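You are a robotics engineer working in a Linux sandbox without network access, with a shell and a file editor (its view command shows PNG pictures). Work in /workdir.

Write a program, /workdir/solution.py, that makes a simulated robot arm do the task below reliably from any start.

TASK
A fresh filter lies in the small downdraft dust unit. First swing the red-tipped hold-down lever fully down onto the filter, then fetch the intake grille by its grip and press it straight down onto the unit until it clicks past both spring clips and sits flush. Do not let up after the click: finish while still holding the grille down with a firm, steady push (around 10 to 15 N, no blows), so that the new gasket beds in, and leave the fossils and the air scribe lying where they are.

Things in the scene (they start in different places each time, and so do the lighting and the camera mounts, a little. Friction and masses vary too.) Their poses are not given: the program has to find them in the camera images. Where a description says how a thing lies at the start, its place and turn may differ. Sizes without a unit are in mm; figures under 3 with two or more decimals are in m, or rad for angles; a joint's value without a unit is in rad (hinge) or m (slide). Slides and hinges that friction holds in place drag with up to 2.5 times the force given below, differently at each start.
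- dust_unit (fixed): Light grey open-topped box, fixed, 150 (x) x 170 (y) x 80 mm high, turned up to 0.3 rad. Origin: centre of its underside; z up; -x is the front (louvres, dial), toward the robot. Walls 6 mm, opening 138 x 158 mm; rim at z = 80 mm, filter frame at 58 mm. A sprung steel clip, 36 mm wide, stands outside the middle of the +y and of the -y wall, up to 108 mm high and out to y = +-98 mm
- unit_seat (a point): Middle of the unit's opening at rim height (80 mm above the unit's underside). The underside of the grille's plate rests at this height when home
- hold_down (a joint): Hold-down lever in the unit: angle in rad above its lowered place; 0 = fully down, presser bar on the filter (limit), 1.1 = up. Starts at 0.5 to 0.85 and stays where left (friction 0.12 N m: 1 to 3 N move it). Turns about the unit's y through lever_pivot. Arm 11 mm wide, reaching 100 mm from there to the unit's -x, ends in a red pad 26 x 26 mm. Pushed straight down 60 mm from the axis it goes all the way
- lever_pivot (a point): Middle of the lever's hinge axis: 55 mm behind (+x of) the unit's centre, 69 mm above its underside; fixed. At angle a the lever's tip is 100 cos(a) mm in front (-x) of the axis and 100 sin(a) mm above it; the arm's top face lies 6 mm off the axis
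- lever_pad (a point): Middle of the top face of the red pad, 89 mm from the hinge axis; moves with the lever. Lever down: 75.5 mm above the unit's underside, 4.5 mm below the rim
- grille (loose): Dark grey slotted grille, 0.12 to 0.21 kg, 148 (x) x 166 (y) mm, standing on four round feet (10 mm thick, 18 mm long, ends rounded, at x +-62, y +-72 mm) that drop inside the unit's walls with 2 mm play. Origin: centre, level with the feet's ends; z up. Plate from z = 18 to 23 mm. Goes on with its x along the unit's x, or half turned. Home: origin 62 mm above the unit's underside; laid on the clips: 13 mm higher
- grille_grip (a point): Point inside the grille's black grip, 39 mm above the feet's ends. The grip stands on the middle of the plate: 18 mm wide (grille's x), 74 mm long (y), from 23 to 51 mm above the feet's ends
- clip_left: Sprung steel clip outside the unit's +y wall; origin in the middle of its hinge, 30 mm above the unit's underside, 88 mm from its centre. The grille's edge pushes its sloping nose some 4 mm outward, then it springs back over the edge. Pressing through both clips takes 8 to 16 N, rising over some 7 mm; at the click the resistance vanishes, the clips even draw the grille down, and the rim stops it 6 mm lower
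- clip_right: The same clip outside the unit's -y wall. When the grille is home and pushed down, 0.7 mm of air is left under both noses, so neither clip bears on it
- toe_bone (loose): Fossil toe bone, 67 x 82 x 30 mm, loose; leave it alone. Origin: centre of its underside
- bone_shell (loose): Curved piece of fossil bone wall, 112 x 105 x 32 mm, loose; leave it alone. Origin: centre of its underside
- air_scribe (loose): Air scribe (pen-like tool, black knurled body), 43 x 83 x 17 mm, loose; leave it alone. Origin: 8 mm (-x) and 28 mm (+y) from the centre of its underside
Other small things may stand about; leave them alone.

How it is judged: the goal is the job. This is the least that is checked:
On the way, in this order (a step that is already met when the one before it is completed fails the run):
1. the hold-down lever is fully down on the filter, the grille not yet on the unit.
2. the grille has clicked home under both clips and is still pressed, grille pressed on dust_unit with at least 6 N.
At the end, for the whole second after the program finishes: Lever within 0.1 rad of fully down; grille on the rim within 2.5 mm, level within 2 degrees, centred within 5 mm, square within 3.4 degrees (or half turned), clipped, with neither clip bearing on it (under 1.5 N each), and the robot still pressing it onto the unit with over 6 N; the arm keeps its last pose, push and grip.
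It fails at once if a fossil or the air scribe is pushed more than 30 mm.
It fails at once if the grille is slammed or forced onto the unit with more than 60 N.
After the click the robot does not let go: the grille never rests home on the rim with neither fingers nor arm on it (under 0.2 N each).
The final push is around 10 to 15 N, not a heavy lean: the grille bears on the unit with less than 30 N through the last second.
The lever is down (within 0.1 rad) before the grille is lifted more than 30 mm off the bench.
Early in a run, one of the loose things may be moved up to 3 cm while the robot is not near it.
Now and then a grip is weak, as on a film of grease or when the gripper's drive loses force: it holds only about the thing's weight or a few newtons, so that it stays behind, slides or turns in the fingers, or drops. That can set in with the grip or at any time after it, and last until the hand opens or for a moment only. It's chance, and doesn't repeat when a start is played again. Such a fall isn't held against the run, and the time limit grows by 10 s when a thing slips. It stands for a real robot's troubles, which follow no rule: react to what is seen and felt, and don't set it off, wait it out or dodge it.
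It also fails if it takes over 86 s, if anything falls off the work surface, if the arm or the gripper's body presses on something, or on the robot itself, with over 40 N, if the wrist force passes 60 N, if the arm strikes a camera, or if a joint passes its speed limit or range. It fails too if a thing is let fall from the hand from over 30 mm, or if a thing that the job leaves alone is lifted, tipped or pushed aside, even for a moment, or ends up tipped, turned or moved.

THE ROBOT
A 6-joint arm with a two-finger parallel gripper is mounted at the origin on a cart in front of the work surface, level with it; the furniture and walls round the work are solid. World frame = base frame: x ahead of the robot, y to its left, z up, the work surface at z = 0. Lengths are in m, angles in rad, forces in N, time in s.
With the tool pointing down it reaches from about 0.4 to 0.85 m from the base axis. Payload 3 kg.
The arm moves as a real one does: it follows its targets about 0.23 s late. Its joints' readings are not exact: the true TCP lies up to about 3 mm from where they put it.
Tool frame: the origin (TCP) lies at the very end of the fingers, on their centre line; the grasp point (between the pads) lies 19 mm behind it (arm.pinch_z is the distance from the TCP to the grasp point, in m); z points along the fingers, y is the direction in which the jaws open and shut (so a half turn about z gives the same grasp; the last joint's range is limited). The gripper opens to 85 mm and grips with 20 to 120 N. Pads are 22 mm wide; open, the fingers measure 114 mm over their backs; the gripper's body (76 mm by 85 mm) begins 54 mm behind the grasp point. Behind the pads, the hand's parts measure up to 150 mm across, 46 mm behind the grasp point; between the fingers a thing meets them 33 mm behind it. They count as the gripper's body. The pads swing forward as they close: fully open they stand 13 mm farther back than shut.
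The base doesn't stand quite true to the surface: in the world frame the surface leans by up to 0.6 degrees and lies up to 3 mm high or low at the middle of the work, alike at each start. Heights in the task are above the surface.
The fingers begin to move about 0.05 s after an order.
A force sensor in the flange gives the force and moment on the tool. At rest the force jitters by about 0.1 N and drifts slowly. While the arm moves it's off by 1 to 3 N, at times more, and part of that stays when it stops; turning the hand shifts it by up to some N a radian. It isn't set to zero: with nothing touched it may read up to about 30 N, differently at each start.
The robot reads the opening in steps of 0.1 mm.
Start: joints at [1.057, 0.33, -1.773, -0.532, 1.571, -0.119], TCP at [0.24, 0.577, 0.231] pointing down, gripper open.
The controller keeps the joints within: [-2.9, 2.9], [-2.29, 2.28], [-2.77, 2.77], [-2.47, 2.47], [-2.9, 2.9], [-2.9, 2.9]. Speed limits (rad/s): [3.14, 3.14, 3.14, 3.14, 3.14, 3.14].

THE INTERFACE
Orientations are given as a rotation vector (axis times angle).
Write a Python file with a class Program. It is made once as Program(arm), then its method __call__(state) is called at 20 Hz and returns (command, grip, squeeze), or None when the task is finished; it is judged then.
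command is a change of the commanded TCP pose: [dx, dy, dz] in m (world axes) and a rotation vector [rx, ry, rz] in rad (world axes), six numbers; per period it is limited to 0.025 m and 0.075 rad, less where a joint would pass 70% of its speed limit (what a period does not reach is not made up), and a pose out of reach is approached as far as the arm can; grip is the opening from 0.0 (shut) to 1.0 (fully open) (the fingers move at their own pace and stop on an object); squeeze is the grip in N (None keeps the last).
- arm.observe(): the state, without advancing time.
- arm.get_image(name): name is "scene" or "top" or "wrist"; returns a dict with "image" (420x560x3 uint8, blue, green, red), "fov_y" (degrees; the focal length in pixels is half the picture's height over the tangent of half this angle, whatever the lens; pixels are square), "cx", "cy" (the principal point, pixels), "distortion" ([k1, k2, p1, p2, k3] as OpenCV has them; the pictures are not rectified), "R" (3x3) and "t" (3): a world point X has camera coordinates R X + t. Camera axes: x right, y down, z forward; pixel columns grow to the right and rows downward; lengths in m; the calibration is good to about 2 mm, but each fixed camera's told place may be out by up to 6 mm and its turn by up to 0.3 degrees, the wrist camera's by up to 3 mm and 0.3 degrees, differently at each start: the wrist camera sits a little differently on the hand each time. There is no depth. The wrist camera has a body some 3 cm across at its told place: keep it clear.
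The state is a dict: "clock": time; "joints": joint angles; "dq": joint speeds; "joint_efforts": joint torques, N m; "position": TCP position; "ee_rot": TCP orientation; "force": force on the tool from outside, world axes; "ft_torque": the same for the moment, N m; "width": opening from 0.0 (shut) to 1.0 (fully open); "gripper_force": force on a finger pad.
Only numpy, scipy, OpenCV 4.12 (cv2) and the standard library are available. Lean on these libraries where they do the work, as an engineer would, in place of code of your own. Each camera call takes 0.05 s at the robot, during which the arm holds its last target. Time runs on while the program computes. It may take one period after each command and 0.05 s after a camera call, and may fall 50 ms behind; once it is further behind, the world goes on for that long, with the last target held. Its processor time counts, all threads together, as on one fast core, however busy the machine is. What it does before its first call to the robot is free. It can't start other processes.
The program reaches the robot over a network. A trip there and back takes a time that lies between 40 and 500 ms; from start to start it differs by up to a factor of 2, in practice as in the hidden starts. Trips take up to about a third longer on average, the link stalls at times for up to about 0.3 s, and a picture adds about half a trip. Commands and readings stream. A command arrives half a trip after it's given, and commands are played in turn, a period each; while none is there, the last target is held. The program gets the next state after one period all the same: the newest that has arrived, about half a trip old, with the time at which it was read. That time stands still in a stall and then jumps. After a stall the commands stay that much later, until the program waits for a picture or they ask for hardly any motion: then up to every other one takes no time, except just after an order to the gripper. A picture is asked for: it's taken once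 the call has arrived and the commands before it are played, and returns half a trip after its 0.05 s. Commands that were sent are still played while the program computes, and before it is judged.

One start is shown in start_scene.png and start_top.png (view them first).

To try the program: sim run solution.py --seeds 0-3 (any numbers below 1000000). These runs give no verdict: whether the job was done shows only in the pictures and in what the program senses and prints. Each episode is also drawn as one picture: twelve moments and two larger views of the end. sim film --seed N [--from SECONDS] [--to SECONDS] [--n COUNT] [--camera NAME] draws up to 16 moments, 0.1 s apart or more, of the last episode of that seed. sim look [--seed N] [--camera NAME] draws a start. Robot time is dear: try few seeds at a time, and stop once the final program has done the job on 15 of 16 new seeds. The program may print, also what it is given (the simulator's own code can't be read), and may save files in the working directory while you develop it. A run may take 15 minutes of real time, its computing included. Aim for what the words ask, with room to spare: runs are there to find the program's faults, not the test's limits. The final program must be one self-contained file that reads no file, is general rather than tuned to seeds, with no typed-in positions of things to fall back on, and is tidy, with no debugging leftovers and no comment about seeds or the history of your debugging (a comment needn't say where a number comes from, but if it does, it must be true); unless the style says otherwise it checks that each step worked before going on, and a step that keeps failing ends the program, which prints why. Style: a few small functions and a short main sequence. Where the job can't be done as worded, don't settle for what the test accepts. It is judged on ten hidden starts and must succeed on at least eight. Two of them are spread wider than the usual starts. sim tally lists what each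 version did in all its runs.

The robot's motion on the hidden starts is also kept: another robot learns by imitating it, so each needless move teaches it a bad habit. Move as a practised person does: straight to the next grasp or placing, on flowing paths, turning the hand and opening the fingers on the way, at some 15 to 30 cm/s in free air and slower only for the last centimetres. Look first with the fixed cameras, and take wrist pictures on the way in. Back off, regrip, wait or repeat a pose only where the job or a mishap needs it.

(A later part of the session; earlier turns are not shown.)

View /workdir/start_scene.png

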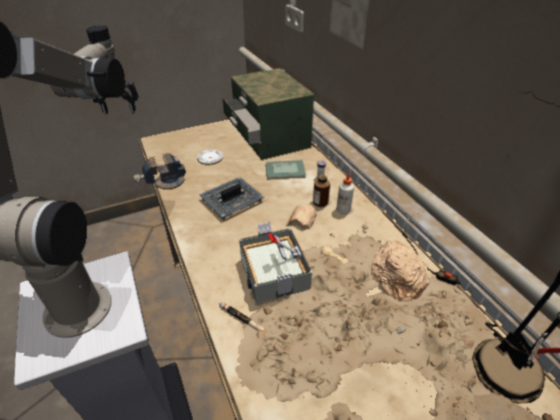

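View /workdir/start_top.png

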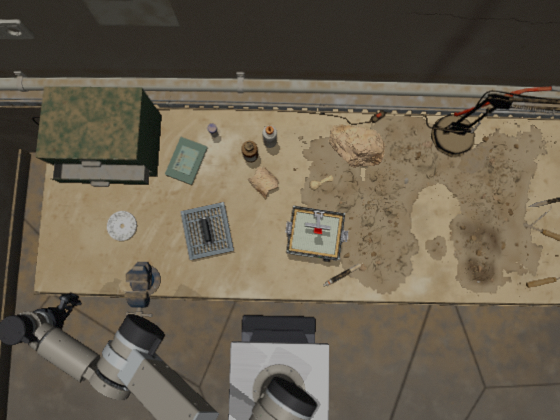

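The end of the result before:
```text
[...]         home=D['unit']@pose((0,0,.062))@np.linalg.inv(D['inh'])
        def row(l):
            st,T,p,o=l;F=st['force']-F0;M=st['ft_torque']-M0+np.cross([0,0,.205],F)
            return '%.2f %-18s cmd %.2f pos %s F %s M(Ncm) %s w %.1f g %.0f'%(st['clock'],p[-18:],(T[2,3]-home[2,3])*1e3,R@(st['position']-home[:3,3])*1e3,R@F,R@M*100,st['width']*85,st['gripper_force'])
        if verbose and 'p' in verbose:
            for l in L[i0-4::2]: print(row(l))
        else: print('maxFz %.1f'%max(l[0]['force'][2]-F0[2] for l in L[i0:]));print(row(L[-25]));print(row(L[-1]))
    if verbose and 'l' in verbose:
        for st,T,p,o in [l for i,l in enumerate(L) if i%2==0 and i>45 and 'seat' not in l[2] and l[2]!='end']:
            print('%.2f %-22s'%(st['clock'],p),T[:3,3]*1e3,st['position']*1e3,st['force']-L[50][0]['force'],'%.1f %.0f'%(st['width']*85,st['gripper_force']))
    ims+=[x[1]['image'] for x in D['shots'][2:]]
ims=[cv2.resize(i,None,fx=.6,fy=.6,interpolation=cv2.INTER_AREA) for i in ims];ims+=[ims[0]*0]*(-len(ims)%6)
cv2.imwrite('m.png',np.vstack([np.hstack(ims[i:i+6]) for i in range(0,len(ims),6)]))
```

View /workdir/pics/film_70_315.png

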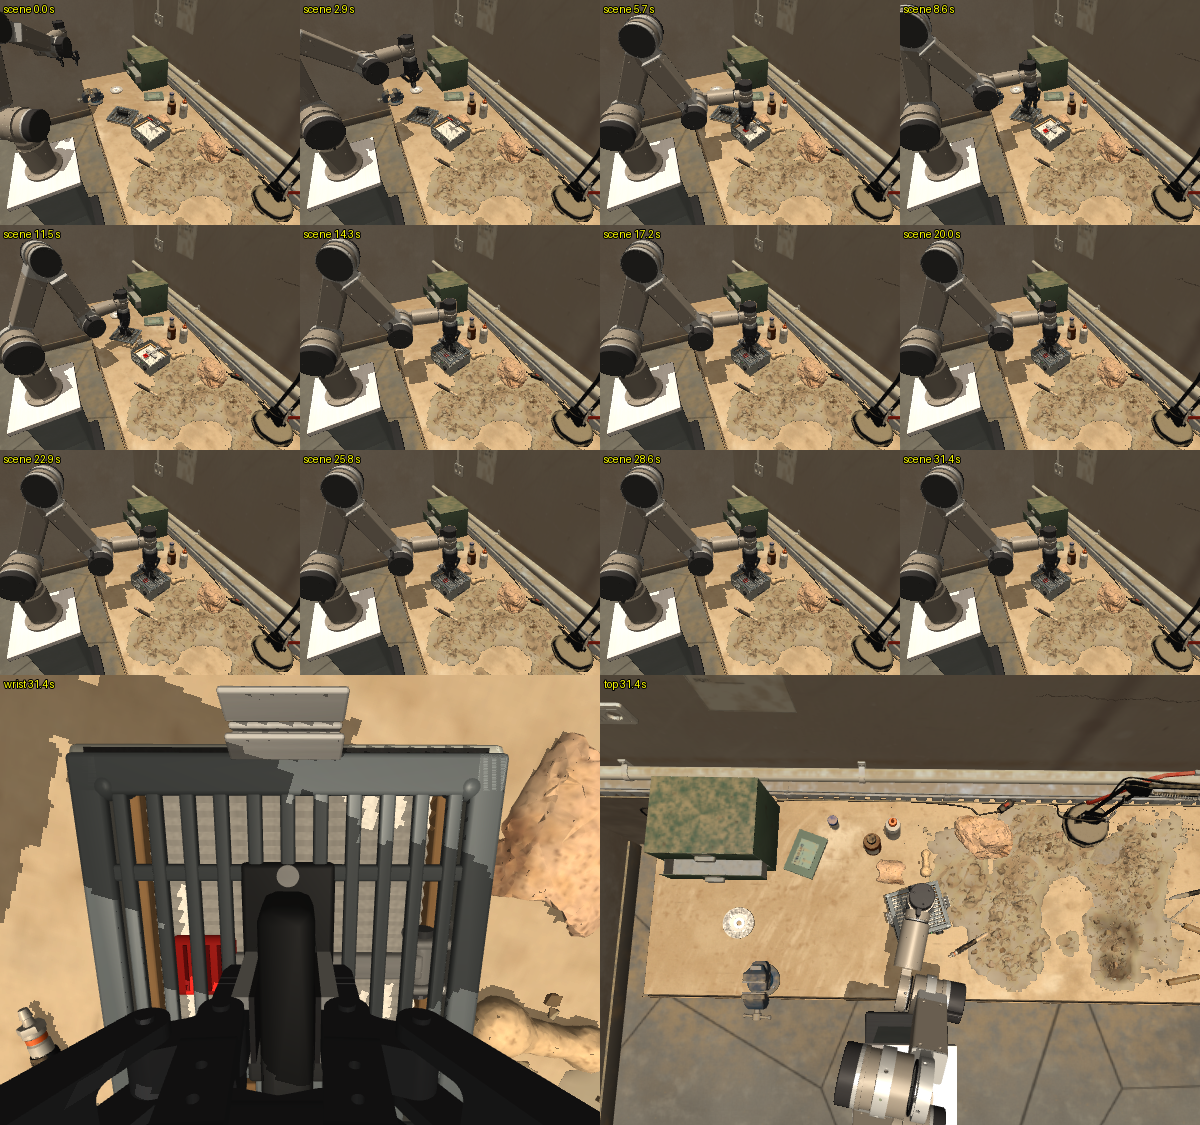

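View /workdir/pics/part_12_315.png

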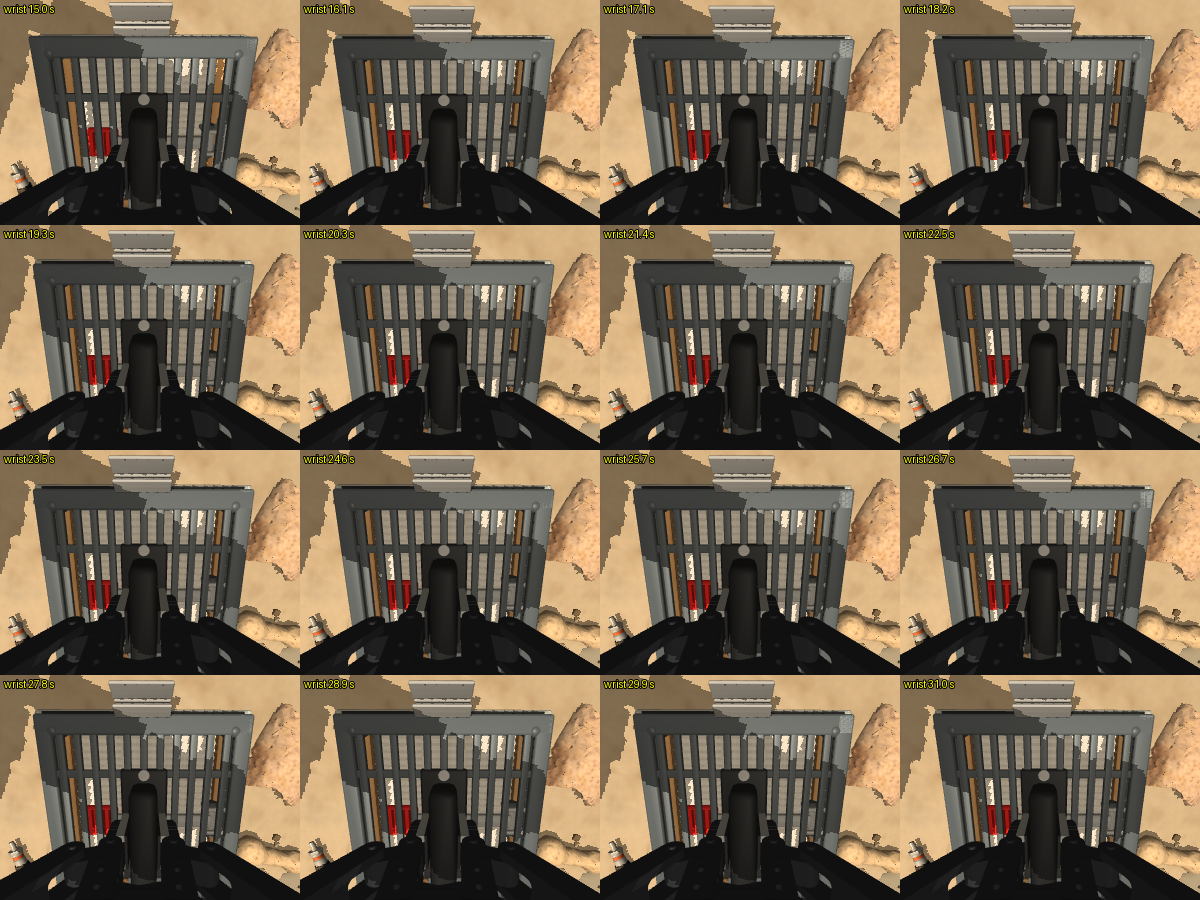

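```bash
cd /workdir; mkdir -p d; cat solution.py /tmp/dev/wrap.py > dev.py; sim run dev.py --seeds 315; mv d/* /tmp/dev/d/; rmdir d; rm dev.py; cd /tmp/dev; python3 an.py 1 p | cut -c1-200
```

```text
seed 315: ran (29.92 s, 0.33 s of it while the program computed)
  peaks (forces smoothed over 0.04 s; joint_speed as a share of its limit): {'wrist_N': 31.2, 'joint_speed': 0.3}
  printed:
    Done: the grille is home and bears on the unit with 10.4 N.
    id [560. -32.  -4.]
seed 315 drawn, picture: /workdir/pics/film_71_315.png
1 run
== d/q_1799218570740851575.pkl unit [560.1 -32.3  -4.3][ 0.0  0.0 16.7] off 1.3
  fit U [560.1 -33.6  -4. ][ 0.   0.  16.8] 0.84
  fit U [560.1 -32.3  -4.3][ 0.   0.  16.7] 0.66
  fit G [494.2 211.4  -4.7][ 0.4 -0.1 46.8] 1.00
  fit G [494.2 211.5  -4.8][ 0.   0.  46.7] 1.00
  fit G [554.5  -2.7 107.5][ 0.1  0.  18.5] 0.66
  fit G [554.5  -2.8 107.5][ 0.   0.  18.5] 0.66
  fit G [560.1 -30.9  58. ][ 0.1 -0.1 16.6] 0.69
  fit G [560.1 -30.9  58. ][ 0.   0.  16.7] 0.69
 lower_lever/glide@0.0 lower_lever/hold@3.8 lower_lever/glide@3.9 lower_lever/hold@5.0 lower_lever@5.2 find_grille/move_over@7.4 grasp/glide@8.9 grasp/hold@10.1 grasp@10.3 carry@10.8 seat/line_up@12.6
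inhand [-1.2  1.1 25.7][179.9   0.0  90.1]
13.07 seat/line_up       cmd 27.79 pos [ 1.6 10.1 41.6] F [ 0.2 -0.5  0.3] M(Ncm) [7.7 4.2 1.2] w 17.5 g 28
13.18 seat/line_up       cmd 20.63 pos [ 1.4  7.3 40.5] F [0.7 0.2 0.4] M(Ncm) [-5.8 13.4 -0.3] w 17.5 g 28
13.28 home/press_through cmd 19.25 pos [ 1.3  5.9 39.9] F [-0.5  0.8 -0.1] M(Ncm) [-16.1  -9.9  -0.6] w 17.5 g 28
13.39 home/press_through cmd 17.75 pos [ 1.3  4.1 38.1] F [-0.8  0.6 -0.0] M(Ncm) [-14.3 -14.8  -1.4] w 17.5 g 28
13.49 home/press_through cmd 16.25 pos [ 1.8  2.0 34.7] F [-0.5 -0.1 -0.0] M(Ncm) [ 1.0 -8.6 -0.4] w 17.5 g 28
13.60 home/press_through cmd 14.75 pos [ 2.9 -0.2 29.8] F [-0.1  0.6 -0.6] M(Ncm) [-14.5  -2.4   0.7] w 17.5 g 28
13.70 home/press_through cmd 13.25 pos [ 2.7 -0.6 25.5] F [-0.1  0.1 -0.2] M(Ncm) [-1.7 -2.3  0.6] w 17.5 g 28
13.78 home/press_through cmd 11.75 pos [ 1.9 -0.4 22.7] F [-0.2 -0.6 -0.1] M(Ncm) [12.3 -3.3  0.1] w 17.5 g 28
13.88 home/press_through cmd 10.25 pos [ 1.2 -0.2 19.8] F [0.2 0.0 0.5] M(Ncm) [ 0.1  3.0 -0.7] w 17.5 g 28
13.99 home/press_through cmd 9.80 pos [ 0.8 -0.0 17.5] F [-0.2 -0.6  0.0] M(Ncm) [10.8 -3.9 -0.6] w 17.5 g 28
14.08 home/press_through cmd 9.02 pos [ 0.5  0.1 15.9] F [-0.1 -0.6  0.2] M(Ncm) [10.1 -1.4  0.0] w 17.5 g 28
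14.18 home/press_through cmd 7.52 pos [ 0.4  0.1 14.2] F [ 0.3 -1.1  0.8] M(Ncm) [11.4  6.7  0.0] w 17.5 g 28
14.24 home/press_through cmd 6.56 pos [ 0.5 -0.1 13.6] F [-0.2 -3.4  3.0] M(Ncm) [32.3 -1.4  1.1] w 17.5 g 28
14.40 home/press_through cmd 5.06 pos [ 0.6 -0.1 11.9] F [-0.5 -0.8  6.8] M(Ncm) [  8.9 -11.0  -2.5] w 17.5 g 29
14.47 home/press_through cmd 4.20 pos [ 0.6 -0.1 11.2] F [-1.2 -0.7  7.8] M(Ncm) [  5.4 -25.2  -0.1] w 17.5 g 29
14.60 home/press_through cmd 2.96 pos [ 0.6 -0.2 10.0] F [-0.7 -0.6  9.9] M(Ncm) [ 6.8 -8.0 -1.1] w 17.5 g 29
14.69 home/press_through cmd 2.08 pos [ 0.8 -0.2  9.1] F [-0.7 -0.3 10.4] M(Ncm) [ 0.1 -6.4 -0.1] w 17.5 g 29
14.80 home/press_through cmd 0.95 pos [ 0.9 -0.3  8.0] F [-0.2 -0.3 10.7] M(Ncm) [-13.3  -4.4  -2.9] w 17.5 g 29
14.90 home/press_through cmd -0.20 pos [ 0.4 -0.0  6.2] F [ 0.4 -0.1  1.6] M(Ncm) [-16.2  -5.8  -2.3] w 17.5 g 28
14.99 home/press_through cmd -0.20 pos [-0.7  0.6  3.7] F [ 0.2 -1.1 -8.6] M(Ncm) [-1.5 -6.8 -1.2] w 17.4 g 27
15.08 home/press_through cmd -0.20 pos [-0.7  0.5  2.7] F [-0.6 -0.7 -6.9] M(Ncm) [-7.7 -1.5  0.8] w 17.4 g 27
15.20 home/press_through cmd -0.20 pos [-0.1  0.3  2.2] F [-0.6 -0.4 -1.5] M(Ncm) [-11.4  -9.0   1.5] w 17.5 g 28
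15.28 home/press_through cmd -0.20 pos [0.2 0.1 1.9] F [0.1 0.1 0.0] M(Ncm) [-1.5  2.7  0.5] w 17.5 g 28
15.38 /press_home/bed_in cmd -0.49 pos [0.3 0.0 1.2] F [-0.6  0.9 -0.0] M(Ncm) [-17.0 -11.2   0.8] w 17.5 g 28
15.46 /press_home/bed_in cmd -0.62 pos [0.3 0.0 0.9] F [-0.7  0.6  0.7] M(Ncm) [-13.9 -13.1   0.2] w 17.5 g 28
15.59 /press_home/bed_in cmd -0.69 pos [0.3 0.0 0.7] F [-0.6  0.5  0.2] M(Ncm) [-11.9 -10.8   0.8] w 17.5 g 28
15.69 /press_home/bed_in cmd -0.73 pos [0.3 0.0 0.6] F [-0.6  0.5  0.1] M(Ncm) [-11.3 -11.0   0.1] w 17.5 g 28
15.79 /press_home/bed_in cmd -0.75 pos [0.3 0.0 0.4] F [-0.6  0.7  0.4] M(Ncm) [-14.3 -11.3   2.8] w 17.5 g 28
15.90 /press_home/bed_in cmd -0.79 pos [ 0.4 -0.0  0.3] F [-0.6  0.6  1.1] M(Ncm) [ -7.4 -10.8   2.8] w 17.5 g 28
15.98 /press_home/bed_in cmd -0.92 pos [ 0.4 -0.0  0.3] F [-0.7  0.3  1.5] M(Ncm) [  1.3 -13.1   2.4] w 17.5 g 28
16.07 /press_home/bed_in cmd -1.00 pos [0.3 0.0 0.2] F [ 1.3 -0.6  4.4] M(Ncm) [12.6 -0.7 -0.1] w 17.5 g 29
16.18 /press_home/bed_in cmd -1.03 pos [0.3 0.0 0.2] F [ 1.7 -0.7  5.4] M(Ncm) [11.9  3.0  0.6] w 17.5 g 29
16.28 /press_home/bed_in cmd -1.05 pos [0.3 0.0 0.2] F [ 1.6 -0.7  5.7] M(Ncm) [12.2  1.1 -0.5] w 17.5 g 29
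16.38 /press_home/bed_in cmd -1.07 pos [0.3 0.0 0.2] F [ 1.4 -0.6  5.5] M(Ncm) [11.2 -2.0  0.6] w 17.5 g 29
16.50 /press_home/bed_in cmd -1.07 pos [ 0.4 -0.0  0.2] F [-5.7  3.2 17.4] M(Ncm) [  1.2 -16.8   1.0] w 17.5 g 30
16.57 /press_home/bed_in cmd -0.91 pos [ 0.4 -0.0  0.2] F [-6.7  3.5 18.4] M(Ncm) [  2.2 -19.6   1.4] w 17.5 g 30
16.68 /press_home/bed_in cmd -0.84 pos [ 0.4 -0.0  0.2] F [-7.4  3.8 20.0] M(Ncm) [  4.3 -17.4   2.2] w 17.5 g 31
16.80 /press_home/bed_in cmd -0.82 pos [ 0.5 -0.0  0.2] F [-6.0  3.4 19.2] M(Ncm) [ 1.3 -9.4  0.2] w 17.5 g 31
16.90 /press_home/bed_in cmd -0.81 pos [ 0.5 -0.0  0.2] F [-7.1  3.5 19.6] M(Ncm) [  5.9 -17.7   1.0] w 17.5 g 31
16.97 /press_home/bed_in cmd -0.82 pos [ 0.5 -0.0  0.2] F [-6.7  3.7 19.7] M(Ncm) [  1.4 -12.7   2.3] w 17.5 g 31
17.07 /press_home/bed_in cmd -0.79 pos [ 0.5 -0.0  0.2] F [-6.7  3.8 19.5] M(Ncm) [ -0.7 -10.0  -0.3] w 17.5 g 31
17.19 /press_home/bed_in cmd -0.71 pos [ 0.5 -0.0  0.1] F [-6.9  3.7 19.8] M(Ncm) [  3.8 -13.6   0.7] w 17.5 g 31
17.29 /press_home/bed_in cmd -0.64 pos [ 0.5 -0.0  0.2] F [-6.9  3.4 19.7] M(Ncm) [  7.9 -14.5  -0.3] w 17.5 g 31
17.39 /press_home/bed_in cmd -0.60 pos [ 0.5 -0.0  0.1] F [-6.7  3.9 19.6] M(Ncm) [ -3.0 -10.2   0.5] w 17.5 g 31
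17.44 /press_home/bed_in cmd -0.58 pos [ 0.5 -0.0  0.2] F [-6.9  4.0 19.8] M(Ncm) [ -3.7 -13.3   0.5] w 17.5 g 31
17.58 /press_home/bed_in cmd -0.57 pos [ 0.5 -0.0  0.1] F [-6.7  3.8 19.7] M(Ncm) [ 0.7 -9.5 -0.4] w 17.5 g 31
17.68 /press_home/bed_in cmd -0.55 pos [ 0.5 -0.0  0.2] F [-6.7  3.7 19.7] M(Ncm) [ 3.1 -9.2  1.4] w 17.5 g 31
17.79 /press_home/bed_in cmd -0.49 pos [ 0.5 -0.0  0.1] F [-6.9  3.9 20.0] M(Ncm) [ -1.2 -13.9   0.3] w 17.5 g 31
17.86 /press_home/bed_in cmd -0.43 pos [ 0.5 -0.0  0.1] F [-6.6  3.6 19.5] M(Ncm) [ 5.8 -7.1  2.2] w 17.5 g 31
17.98 /press_home/bed_in cmd -0.39 pos [ 0.5 -0.0  0.2] F [-6.8  4.0 19.7] M(Ncm) [ -3.2 -10.2  -0.3] w 17.5 g 31
18.08 /press_home/bed_in cmd -0.36 pos [ 0.5 -0.0  0.2] F [-6.8  3.7 19.8] M(Ncm) [  1.8 -12.8   0.9] w 17.5 g 31
18.19 /press_home/bed_in cmd -0.34 pos [ 0.5 -0.0  0.1] F [-6.9  3.5 19.6] M(Ncm) [  7.1 -16.0  -1.1] w 17.5 g 31
18.27 /press_home/bed_in cmd -0.31 pos [ 0.5 -0.0  0.2] F [-6.7  3.7 19.7] M(Ncm) [ 1.0 -9.4  0.5] w 17.5 g 31
18.38 /press_home/bed_in cmd -0.26 pos [ 0.5 -0.0  0.1] F [-6.8  3.7 19.7] M(Ncm) [  2.0 -10.5  -1.2] w 17.5 g 31
18.49 /press_home/bed_in cmd -0.21 pos [ 0.5 -0.0  0.1] F [-6.9  3.6 19.8] M(Ncm) [  4.8 -13.7   1.2] w 17.5 g 31
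18.59 /press_home/bed_in cmd -0.17 pos [ 0.5 -0.0  0.2] F [-6.9  3.4 19.9] M(Ncm) [  6.2 -13.6   1.4] w 17.5 g 31
18.70 /press_home/bed_in cmd -0.13 pos [ 0.5 -0.1  0.2] F [-6.9  3.6 19.7] M(Ncm) [  6.2 -13.2   0.5] w 17.5 g 31
18.77 /press_home/bed_in cmd -0.11 pos [ 0.5 -0.0  0.2] F [-6.8  3.6 19.8] M(Ncm) [  5.0 -13.7   1.4] w 17.5 g 31
18.89 /press_home/bed_in cmd -0.07 pos [ 0.5 -0.0  0.1] F [-6.7  3.7 19.8] M(Ncm) [  3.7 -10.3  -0.1] w 17.5 g 31
19.00 /press_home/bed_in cmd -0.04 pos [ 0.5 -0.0  0.1] F [-6.9  3.5 19.5] M(Ncm) [  5.6 -15.4  -0.5] w 17.5 g 31
19.07 /press_home/bed_in cmd 0.01 pos [ 0.5 -0.0  0.2] F [-7.0  3.5 19.8] M(Ncm) [  5.7 -14.7   1.2] w 17.5 g 31
19.18 /press_home/bed_in cmd 0.06 pos [ 0.5 -0.0  0.2] F [-6.9  3.7 20.0] M(Ncm) [  3.3 -13.5   0.9] w 17.5 g 31
19.30 /press_home/bed_in cmd 0.09 pos [ 0.5 -0.0  0.1] F [-6.7  3.6 19.8] M(Ncm) [  4.8 -10.7   0.1] w 17.5 g 31
19.39 /press_home/bed_in cmd 0.12 pos [ 0.5 -0.0  0.2] F [-6.8  3.5 19.7] M(Ncm) [  8.8 -11.7  -0.3] w 17.5 g 31
19.50 /press_home/bed_in cmd 0.16 pos [ 0.5 -0.0  0.1] F [-6.9  3.6 19.8] M(Ncm) [  4.0 -16.9   1.0] w 17.5 g 31
19.59 /press_home/bed_in cmd 0.20 pos [ 0.5 -0.0  0.2] F [-6.8  3.5 19.8] M(Ncm) [  5.5 -11.0   0.6] w 17.5 g 31
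19.70 /press_home/bed_in cmd 0.23 pos [ 0.5 -0.0  0.1] F [-6.8  3.9 19.7] M(Ncm) [ -1.4 -12.6   1.2] w 17.5 g 31
19.79 /press_home/bed_in cmd 0.28 pos [ 0.5 -0.0  0.2] F [-6.8  3.7 19.9] M(Ncm) [  3.8 -10.1   0.2] w 17.5 g 31
19.88 /press_home/bed_in cmd 0.32 pos [ 0.5 -0.0  0.2] F [-6.8  3.5 19.7] M(Ncm) [  7.0 -15.0   2.2] w 17.5 g 31
19.99 /press_home/bed_in cmd 0.36 pos [ 0.5 -0.0  0.2] F [-6.8  3.6 20.1] M(Ncm) [  4.2 -12.7  -0.4] w 17.5 g 31
20.08 /press_home/bed_in cmd 0.39 pos [ 0.5 -0.0  0.2] F [-6.9  3.7 20.0] M(Ncm) [  1.0 -12.6  -0.3] w 17.5 g 31
20.19 /press_home/bed_in cmd 0.43 pos [ 0.5 -0.0  0.2] F [-6.9  3.6 19.9] M(Ncm) [  3.3 -15.0   0.8] w 17.5 g 31
20.29 /press_home/bed_in cmd 0.47 pos [ 0.5 -0.0  0.1] F [-6.8  3.6 20.3] M(Ncm) [  5.3 -12.8   2.1] w 17.5 g 31
20.40 /press_home/bed_in cmd 0.51 pos [ 0.5 -0.0  0.2] F [-6.7  3.7 20.0] M(Ncm) [  2.0 -10.3   1.3] w 17.5 g 31
20.49 /press_home/bed_in cmd 0.56 pos [ 0.5 -0.0  0.1] F [-6.6  3.7 20.1] M(Ncm) [ 4.2 -9.2  1.7] w 17.5 g 31
20.60 /press_home/bed_in cmd 0.59 pos [ 0.5 -0.0  0.1] F [-6.9  3.6 19.9] M(Ncm) [  4.9 -13.7   2.0] w 17.5 g 31
20.70 /press_home/bed_in cmd 0.63 pos [ 0.5 -0.0  0.2] F [-6.7  3.8 19.9] M(Ncm) [  1.7 -10.5   1.4] w 17.5 g 31
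20.77 /press_home/bed_in cmd 0.67 pos [ 0.5 -0.0  0.1] F [-6.8  3.4 19.8] M(Ncm) [  9.7 -13.1   1.0] w 17.5 g 31
20.88 /press_home/bed_in cmd 0.70 pos [ 0.5 -0.0  0.1] F [-6.7  3.8 19.8] M(Ncm) [  2.0 -10.5  -0.3] w 17.5 g 31
20.99 /press_home/bed_in cmd 0.75 pos [ 0.5 -0.0  0.2] F [-6.8  3.6 19.9] M(Ncm) [  2.0 -12.2   1.4] w 17.5 g 31
21.07 /press_home/bed_in cmd 0.79 pos [ 0.5 -0.0  0.1] F [-6.6  3.6 19.9] M(Ncm) [ 5.3 -9.1 -0.1] w 17.5 g 31
21.20 /press_home/bed_in cmd 0.82 pos [ 0.5 -0.0  0.2] F [-6.5  3.7 19.8] M(Ncm) [ 3.0 -8.0  2.0] w 17.5 g 31
21.30 /press_home/bed_in cmd 0.86 pos [ 0.5 -0.0  0.2] F [-6.5  3.5 20.0] M(Ncm) [ 5.4 -7.2 -2.0] w 17.5 g 31
21.39 /press_home/bed_in cmd 0.90 pos [ 0.5 -0.0  0.1] F [-6.3  3.7 19.8] M(Ncm) [ 3.4 -4.3  0.6] w 17.5 g 31
21.47 /press_home/bed_in cmd 0.93 pos [ 0.5 -0.0  0.2] F [-6.9  3.6 19.7] M(Ncm) [  4.2 -17.0   2.6] w 17.5 g 31
21.59 /press_home/bed_in cmd 0.97 pos [ 0.5 -0.0  0.2] F [-6.7  3.5 19.6] M(Ncm) [  5.9 -13.1  -0.8] w 17.5 g 31
21.70 /press_home/bed_in cmd 1.01 pos [ 0.5 -0.0  0.2] F [-6.5  3.6 19.4] M(Ncm) [ 4.8 -6.2  0.9] w 17.5 g 31
21.80 /press_home/bed_in cmd 1.04 pos [ 0.5 -0.0  0.2] F [-6.5  3.6 19.7] M(Ncm) [ 1.5 -6.1  1.1] w 17.5 g 31
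21.88 /press_home/bed_in cmd 1.08 pos [ 0.5 -0.0  0.2] F [-6.6  3.7 19.5] M(Ncm) [  2.2 -10.5   1.2] w 17.5 g 31
21.99 /press_home/bed_in cmd 1.11 pos [ 0.5 -0.0  0.1] F [-6.6  3.8 19.5] M(Ncm) [-0.6 -8.3  1.9] w 17.5 g 31
22.07 /press_home/bed_in cmd 1.15 pos [ 0.5 -0.0  0.2] F [-6.5  3.7 19.6] M(Ncm) [ 0.7 -7.1 -0.5] w 17.5 g 31
22.20 /press_home/bed_in cmd 1.19 pos [ 0.5 -0.0  0.2] F [-6.6  3.6 19.6] M(Ncm) [ 5.0 -7.1  1.2] w 17.5 g 31
22.27 /press_home/bed_in cmd 1.23 pos [ 0.5 -0.0  0.1] F [-6.6  3.4 19.8] M(Ncm) [ 9.1 -7.2  1.3] w 17.5 g 31
22.39 /press_home/bed_in cmd 1.27 pos [ 0.5 -0.0  0.2] F [-6.5  3.5 19.7] M(Ncm) [ 5.2 -5.3 -0.1] w 17.5 g 31
22.50 /press_home/bed_in cmd 1.30 pos [ 0.5 -0.0  0.2] F [-6.7  3.7 19.7] M(Ncm) [  2.9 -11.7  -0.7] w 17.5 g 31
22.59 /press_home/bed_in cmd 1.34 pos [ 0.5 -0.0  0.2] F [-6.7  3.5 19.6] M(Ncm) [  5.7 -10.7   1.8] w 17.5 g 31
22.70 /press_home/bed_in cmd 1.37 pos [ 0.5 -0.0  0.1] F [-6.5  3.8 19.5] M(Ncm) [-0.3 -5.6  0.3] w 17.5 g 31
22.79 /press_home/bed_in cmd 1.41 pos [ 0.5 -0.0  0.2] F [-6.7  3.6 19.7] M(Ncm) [  6.0 -11.6  -0.8] w 17.5 g 31
22.90 /press_home/bed_in cmd 1.46 pos [ 0.5 -0.0  0.2] F [-6.6  3.6 20.0] M(Ncm) [ 4.0 -9.1 -0.6] w 17.5 g 31
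23.00 /press_home/bed_in cmd 1.49 pos [ 0.5 -0.0  0.1] F [-6.7  3.4 19.6] M(Ncm) [  9.0 -11.6  -0.2] w 17.5 g 31
23.08 /press_home/bed_in cmd 1.53 pos [ 0.5 -0.0  0.2] F [-6.7  3.8 19.7] M(Ncm) [  0.6 -12.7   1.1] w 17.5 g 31
23.08 /press_home/bed_in cmd 1.57 pos [ 0.5 -0.0  0.2] F [-6.7  3.8 19.7] M(Ncm) [  0.6 -12.7   1.1] w 17.5 g 31
23.30 /press_home/bed_in cmd 1.60 pos [ 0.5 -0.0  0.2] F [-6.7  3.5 19.6] M(Ncm) [  6.6 -13.1   2.2] w 17.5 g 31
23.39 /press_home/bed_in cmd 1.64 pos [ 0.5 -0.0  0.2] F [-6.8  3.5 19.7] M(Ncm) [  6.2 -13.6  -0.7] w 17.5 g 31
23.46 /press_home/bed_in cmd 1.68 pos [ 0.5 -0.0  0.1] F [-6.7  3.7 19.6] M(Ncm) [  2.3 -12.0  -0.7] w 17.5 g 31
23.59 /press_home/bed_in cmd 1.71 pos [ 0.5 -0.0  0.1] F [-6.5  3.5 19.5] M(Ncm) [ 7.3 -9.9 -0.0] w 17.5 g 31
23.70 /press_home/bed_in cmd 1.74 pos [ 0.5 -0.0  0.2] F [-6.6  3.6 19.4] M(Ncm) [ 4.6 -7.2  2.3] w 17.5 g 31
23.79 /press_home/bed_in cmd 1.78 pos [ 0.5 -0.0  0.2] F [-6.5  3.5 19.6] M(Ncm) [ 4.1 -8.2  1.1] w 17.5 g 31
23.90 /press_home/bed_in cmd 1.82 pos [ 0.5 -0.0  0.2] F [-6.8  3.6 19.8] M(Ncm) [  4.3 -12.5   0.1] w 17.5 g 31
24.00 /press_home/bed_in cmd 1.86 pos [ 0.5 -0.0  0.2] F [-6.6  3.5 19.7] M(Ncm) [ 4.9 -8.4  0.1] w 17.5 g 31
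24.08 /press_home/bed_in cmd 1.90 pos [ 0.5 -0.0  0.2] F [-6.5  3.5 20.0] M(Ncm) [ 5.3 -6.8  1.1] w 17.5 g 31
24.20 /press_home/bed_in cmd 1.93 pos [ 0.5 -0.0  0.2] F [-6.6  3.5 19.5] M(Ncm) [ 6.4 -8.8 -0.8] w 17.5 g 31
24.30 /press_home/bed_in cmd 1.97 pos [ 0.5 -0.0  0.2] F [-6.8  3.7 19.6] M(Ncm) [  0.2 -13.8   0.1] w 17.5 g 31
24.37 /press_home/bed_in cmd 2.01 pos [ 0.5 -0.0  0.2] F [-6.7  3.7 19.7] M(Ncm) [ 1.8 -9.9  0.9] w 17.5 g 31
24.48 /press_home/bed_in cmd 2.05 pos [ 0.5 -0.0  0.1] F [-6.6  3.4 19.7] M(Ncm) [ 7.5 -9.2  0.7] w 17.5 g 31
24.53 /press_home/bed_in cmd 2.09 pos [ 0.5 -0.0  0.2] F [-6.5  3.4 19.7] M(Ncm) [ 6.8 -6.8  0.3] w 17.5 g 31
24.53 /press_home/bed_in cmd 2.13 pos [ 0.5 -0.0  0.2] F [-6.5  3.4 19.7] M(Ncm) [ 6.8 -6.8  0.3] w 17.5 g 31
24.80 /press_home/bed_in cmd 2.16 pos [ 0.5 -0.0  0.2] F [-6.6  3.5 19.6] M(Ncm) [ 5.3 -7.7  0.9] w 17.5 g 31
24.90 /press_home/bed_in cmd 2.19 pos [ 0.5 -0.0  0.1] F [-6.5  3.6 19.4] M(Ncm) [ 2.2 -8.1  0.8] w 17.5 g 31
24.98 /press_home/bed_in cmd 2.22 pos [ 0.5 -0.0  0.2] F [-6.5  3.5 19.5] M(Ncm) [ 4.3 -9.1  0.4] w 17.5 g 31
25.09 /press_home/bed_in cmd 2.26 pos [ 0.5 -0.0  0.2] F [-6.7  3.6 19.6] M(Ncm) [  4.1 -11.8   1.0] w 17.5 g 31
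25.17 /press_home/bed_in cmd 2.30 pos [ 0.5 -0.0  0.2] F [-6.5  3.4 19.5] M(Ncm) [ 9.5 -8.3  0.9] w 17.5 g 31
25.27 /press_home/bed_in cmd 2.34 pos [ 0.5 -0.0  0.1] F [-6.5  3.2 19.6] M(Ncm) [12.9 -7.6  2.0] w 17.5 g 31
25.38 /press_home/bed_in cmd 2.45 pos [ 0.5 -0.0  0.1] F [-2.8  1.7 25.1] M(Ncm) [8.9 0.5 0.8] w 17.5 g 31
25.48 /press_home/bed_in cmd 2.51 pos [ 0.4 -0.0  0.2] F [ 1.0  0.0 13.2] M(Ncm) [ 9.4  8.5 -1.4] w 17.5 g 30
25.59 /press_home/bed_in cmd 2.51 pos [ 0.4 -0.0  0.2] F [ 1.1 -0.1 13.2] M(Ncm) [12.2 11.9  1.2] w 17.5 g 30
25.67 /press_home/bed_in cmd 2.51 pos [ 0.4 -0.0  0.2] F [ 0.7 -0.2 13.0] M(Ncm) [15.0  1.5 -0.3] w 17.5 g 30
25.78 /press_home/bed_in cmd 2.52 pos [ 0.4 -0.0  0.1] F [ 4.2 -2.1 18.4] M(Ncm) [21.7  7.3 -1.6] w 17.5 g 30
25.88 /press_home/bed_in cmd 2.52 pos [0.3 0.0 0.2] F [ 3.9 -2.3 11.6] M(Ncm) [23.4  1.9  0.3] w 17.5 g 30
25.98 /press_home/bed_in cmd 2.52 pos [0.3 0.1 0.2] F [ 3.7 -2.1 10.7] M(Ncm) [17.4 -1.2 -1.5] w 17.5 g 29
26.10 /press_home/bed_in cmd 2.52 pos [0.3 0.1 0.2] F [ 3.8 -2.5 10.4] M(Ncm) [27.8 -0.6 -0.5] w 17.5 g 29
26.18 /press_home/bed_in cmd 2.52 pos [0.3 0.1 0.2] F [ 3.9 -2.0 10.8] M(Ncm) [17.4  0.2 -2.0] w 17.5 g 29
26.61 /press_home/bed_in cmd 2.52 pos [0.3 0.1 0.2] F [ 4.1 -2.5 10.6] M(Ncm) [25.4  3.5 -2.1] w 17.5 g 29
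26.72 /press_home/bed_in cmd 2.52 pos [0.2 0.1 0.2] F [ 3.9 -2.3 10.5] M(Ncm) [21.1 -2.6 -1.2] w 17.5 g 29
26.79 /press_home/bed_in cmd 2.52 pos [0.3 0.1 0.2] F [ 4.0 -2.4 10.6] M(Ncm) [24.8  0.5 -0.5] w 17.5 g 29
26.93 /press_home/bed_in cmd 2.52 pos [0.2 0.1 0.2] F [ 4.3 -2.3 10.6] M(Ncm) [23.0  6.3 -2.3] w 17.5 g 29
26.99 end                cmd 2.52 pos [0.3 0.1 0.2] F [ 3.9 -2.2 10.6] M(Ncm) [19.7 -0.3 -1.4] w 17.5 g 29
27.12 end                cmd 2.52 pos [0.3 0.1 0.2] F [ 4.1 -2.4 10.5] M(Ncm) [23.6  4.3 -1.4] w 17.5 g 29
27.22 end                cmd 2.52 pos [0.3 0.1 0.2] F [ 4.1 -2.7 10.7] M(Ncm) [30.7  4.1 -2.9] w 17.5 g 29
27.32 end                cmd 2.52 pos [0.3 0.1 0.2] F [ 3.9 -2.5 10.6] M(Ncm) [25.5 -0.9 -2.5] w 17.5 g 29
27.42 end                cmd 2.52 pos [0.3 0.1 0.2] F [ 4.0 -2.5 10.5] M(Ncm) [26.3  0.7 -1.2] w 17.5 g 29
27.52 end                cmd 2.52 pos [0.3 0.1 0.2] F [ 3.9 -2.5 10.7] M(Ncm) [26.4 -0.4 -0.5] w 17.5 g 29
27.62 end                cmd 2.52 pos [0.3 0.1 0.2] F [ 4.1 -2.2 10.7] M(Ncm) [20.5  2.5 -1.4] w 17.5 g 29
27.72 end                cmd 2.52 pos [0.2 0.1 0.2] F [ 3.9 -2.4 10.5] M(Ncm) [22.5 -1.5 -1.2] w 17.5 g 29
27.81 end                cmd 2.52 pos [0.3 0.1 0.2] F [ 4.0 -2.4 10.5] M(Ncm) [25.9 -1.4 -0.9] w 17.5 g 29
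27.93 end                cmd 2.52 pos [0.3 0.1 0.2] F [ 4.3 -2.4 10.5] M(Ncm) [22.8  7.0 -2.9] w 17.5 g 29
28.00 end                cmd 2.52 pos [0.3 0.1 0.2] F [ 4.0 -2.2 10.6] M(Ncm) [18.6  1.0 -1.4] w 17.5 g 29
28.12 end                cmd 2.52 pos [0.2 0.1 0.2] F [ 3.9 -2.5 10.6] M(Ncm) [24.9 -1.3 -0.6] w 17.5 g 29
```

```bash
cd /tmp/dev; cat > t15.py <<'E'
exec(open('an.py').read().split('n=int(sys')[0])
D=load(sorted(glob.glob('d/q_*'))[-1])
S=[x[1] for x in D['shots']]
print([(x[0],x[2]) for x in D['shots']])
out=[]
def draw(sh,things):
    im=cv2.resize(sh['image'],None,fx=1.6,fy=1.6,interpolation=cv2.INTER_CUBIC)
    for th,P,c in things:
        for p in project(sh,P,outline(th)[0]): cv2.circle(im,tuple(((p+.5)*1.6-.5).round().astype(int)),1,c,-1)
    return im
U=D['unit']
out.append(draw(S[3],[(UNIT,U,(0,255,0))]))
hand=np.linalg.inv(extrinsics(S[5]))@D['hic']
out.append(draw(S[5],[(GRILLE,hand@D['inh'],(0,255,255))]))
hand=np.linalg.inv(extrinsics(S[-1]))@D['hic']
out.append(draw(S[-1],[(GRILLE,hand@D['inh'],(0,255,255)),(UNIT,U,(0,255,0))]))
out.append(draw(S[-1],[]))
cv2.imwrite('o.png',np.vstack([np.hstack(out[:2]),np.hstack(out[2:])]))
E
python3 t15.py
```

View /tmp/dev/o.png

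```text
[('wrist', 0), ('top', 0), ('wrist', 60), ('wrist', 80), ('wrist', 146), ('wrist', 213), ('wrist', 478), ('wrist', 511)]
```

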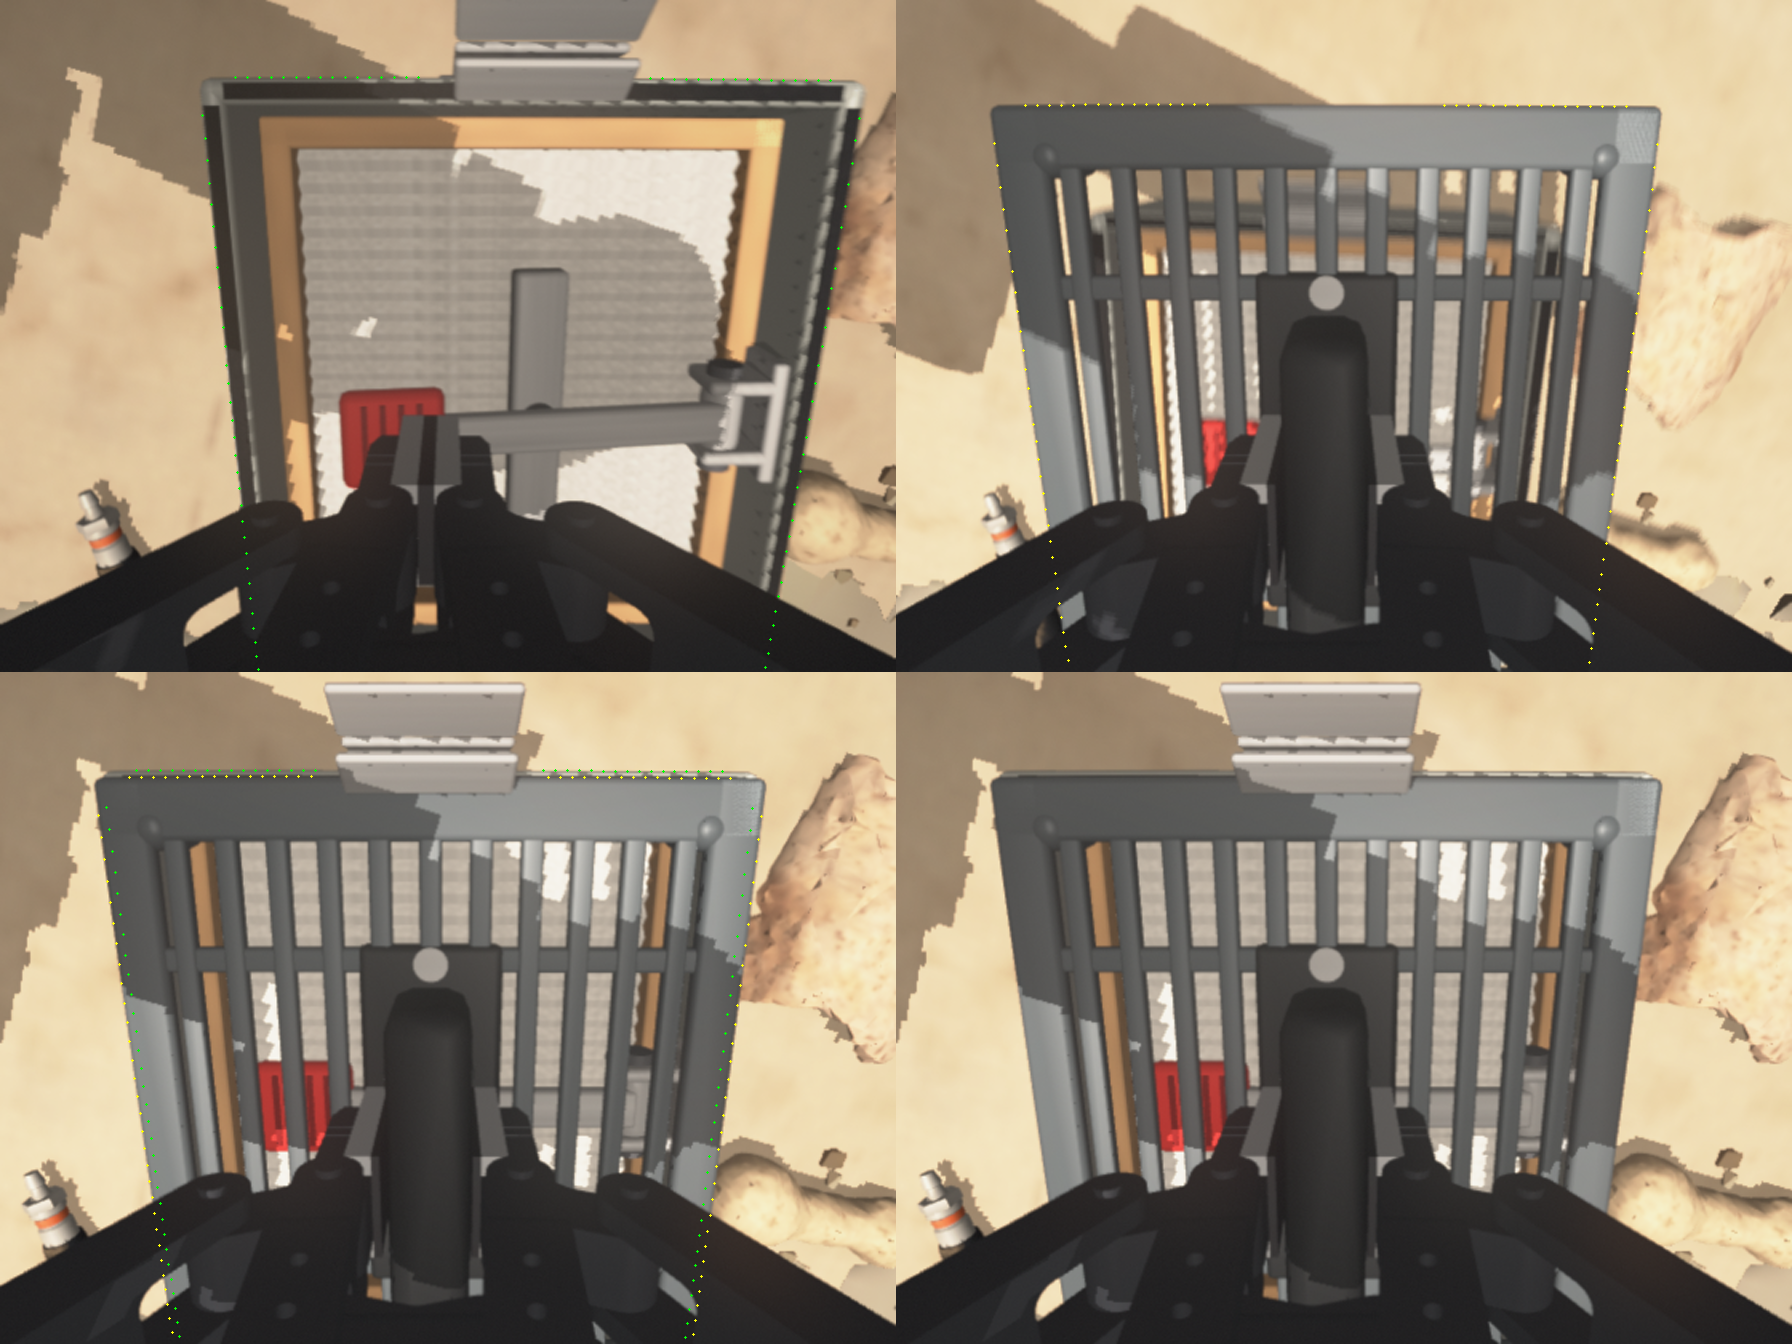

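```bash
cd /workdir; cmp solution.py /tmp/dev/v18.py && echo same; rm -rf __pycache__; ls; awk 'length>110' solution.py | wc -l; grep -n -i -E "seed|debug|pickle|open\(" solution.py; sim tally | tail -3
```

```text
same
pics
solution.py
start_scene.png
start_top.png
0
version 18, g2.py: 1 runs, on seeds 211; peak wrist force 0 N, highest fall 0 mm, largest shift of a thing to be left alone 0 mm
version 19, solution.py as it stands: 17 runs, on seeds 211,300-315; peak wrist force 31 N, highest fall 0 mm, largest shift of a thing to be left alone 0 mm
version 20, dev.py: 1 runs, on seeds 315; peak wrist force 31 N, highest fall 0 mm, largest shift of a thing to be left alone 0 mm
```

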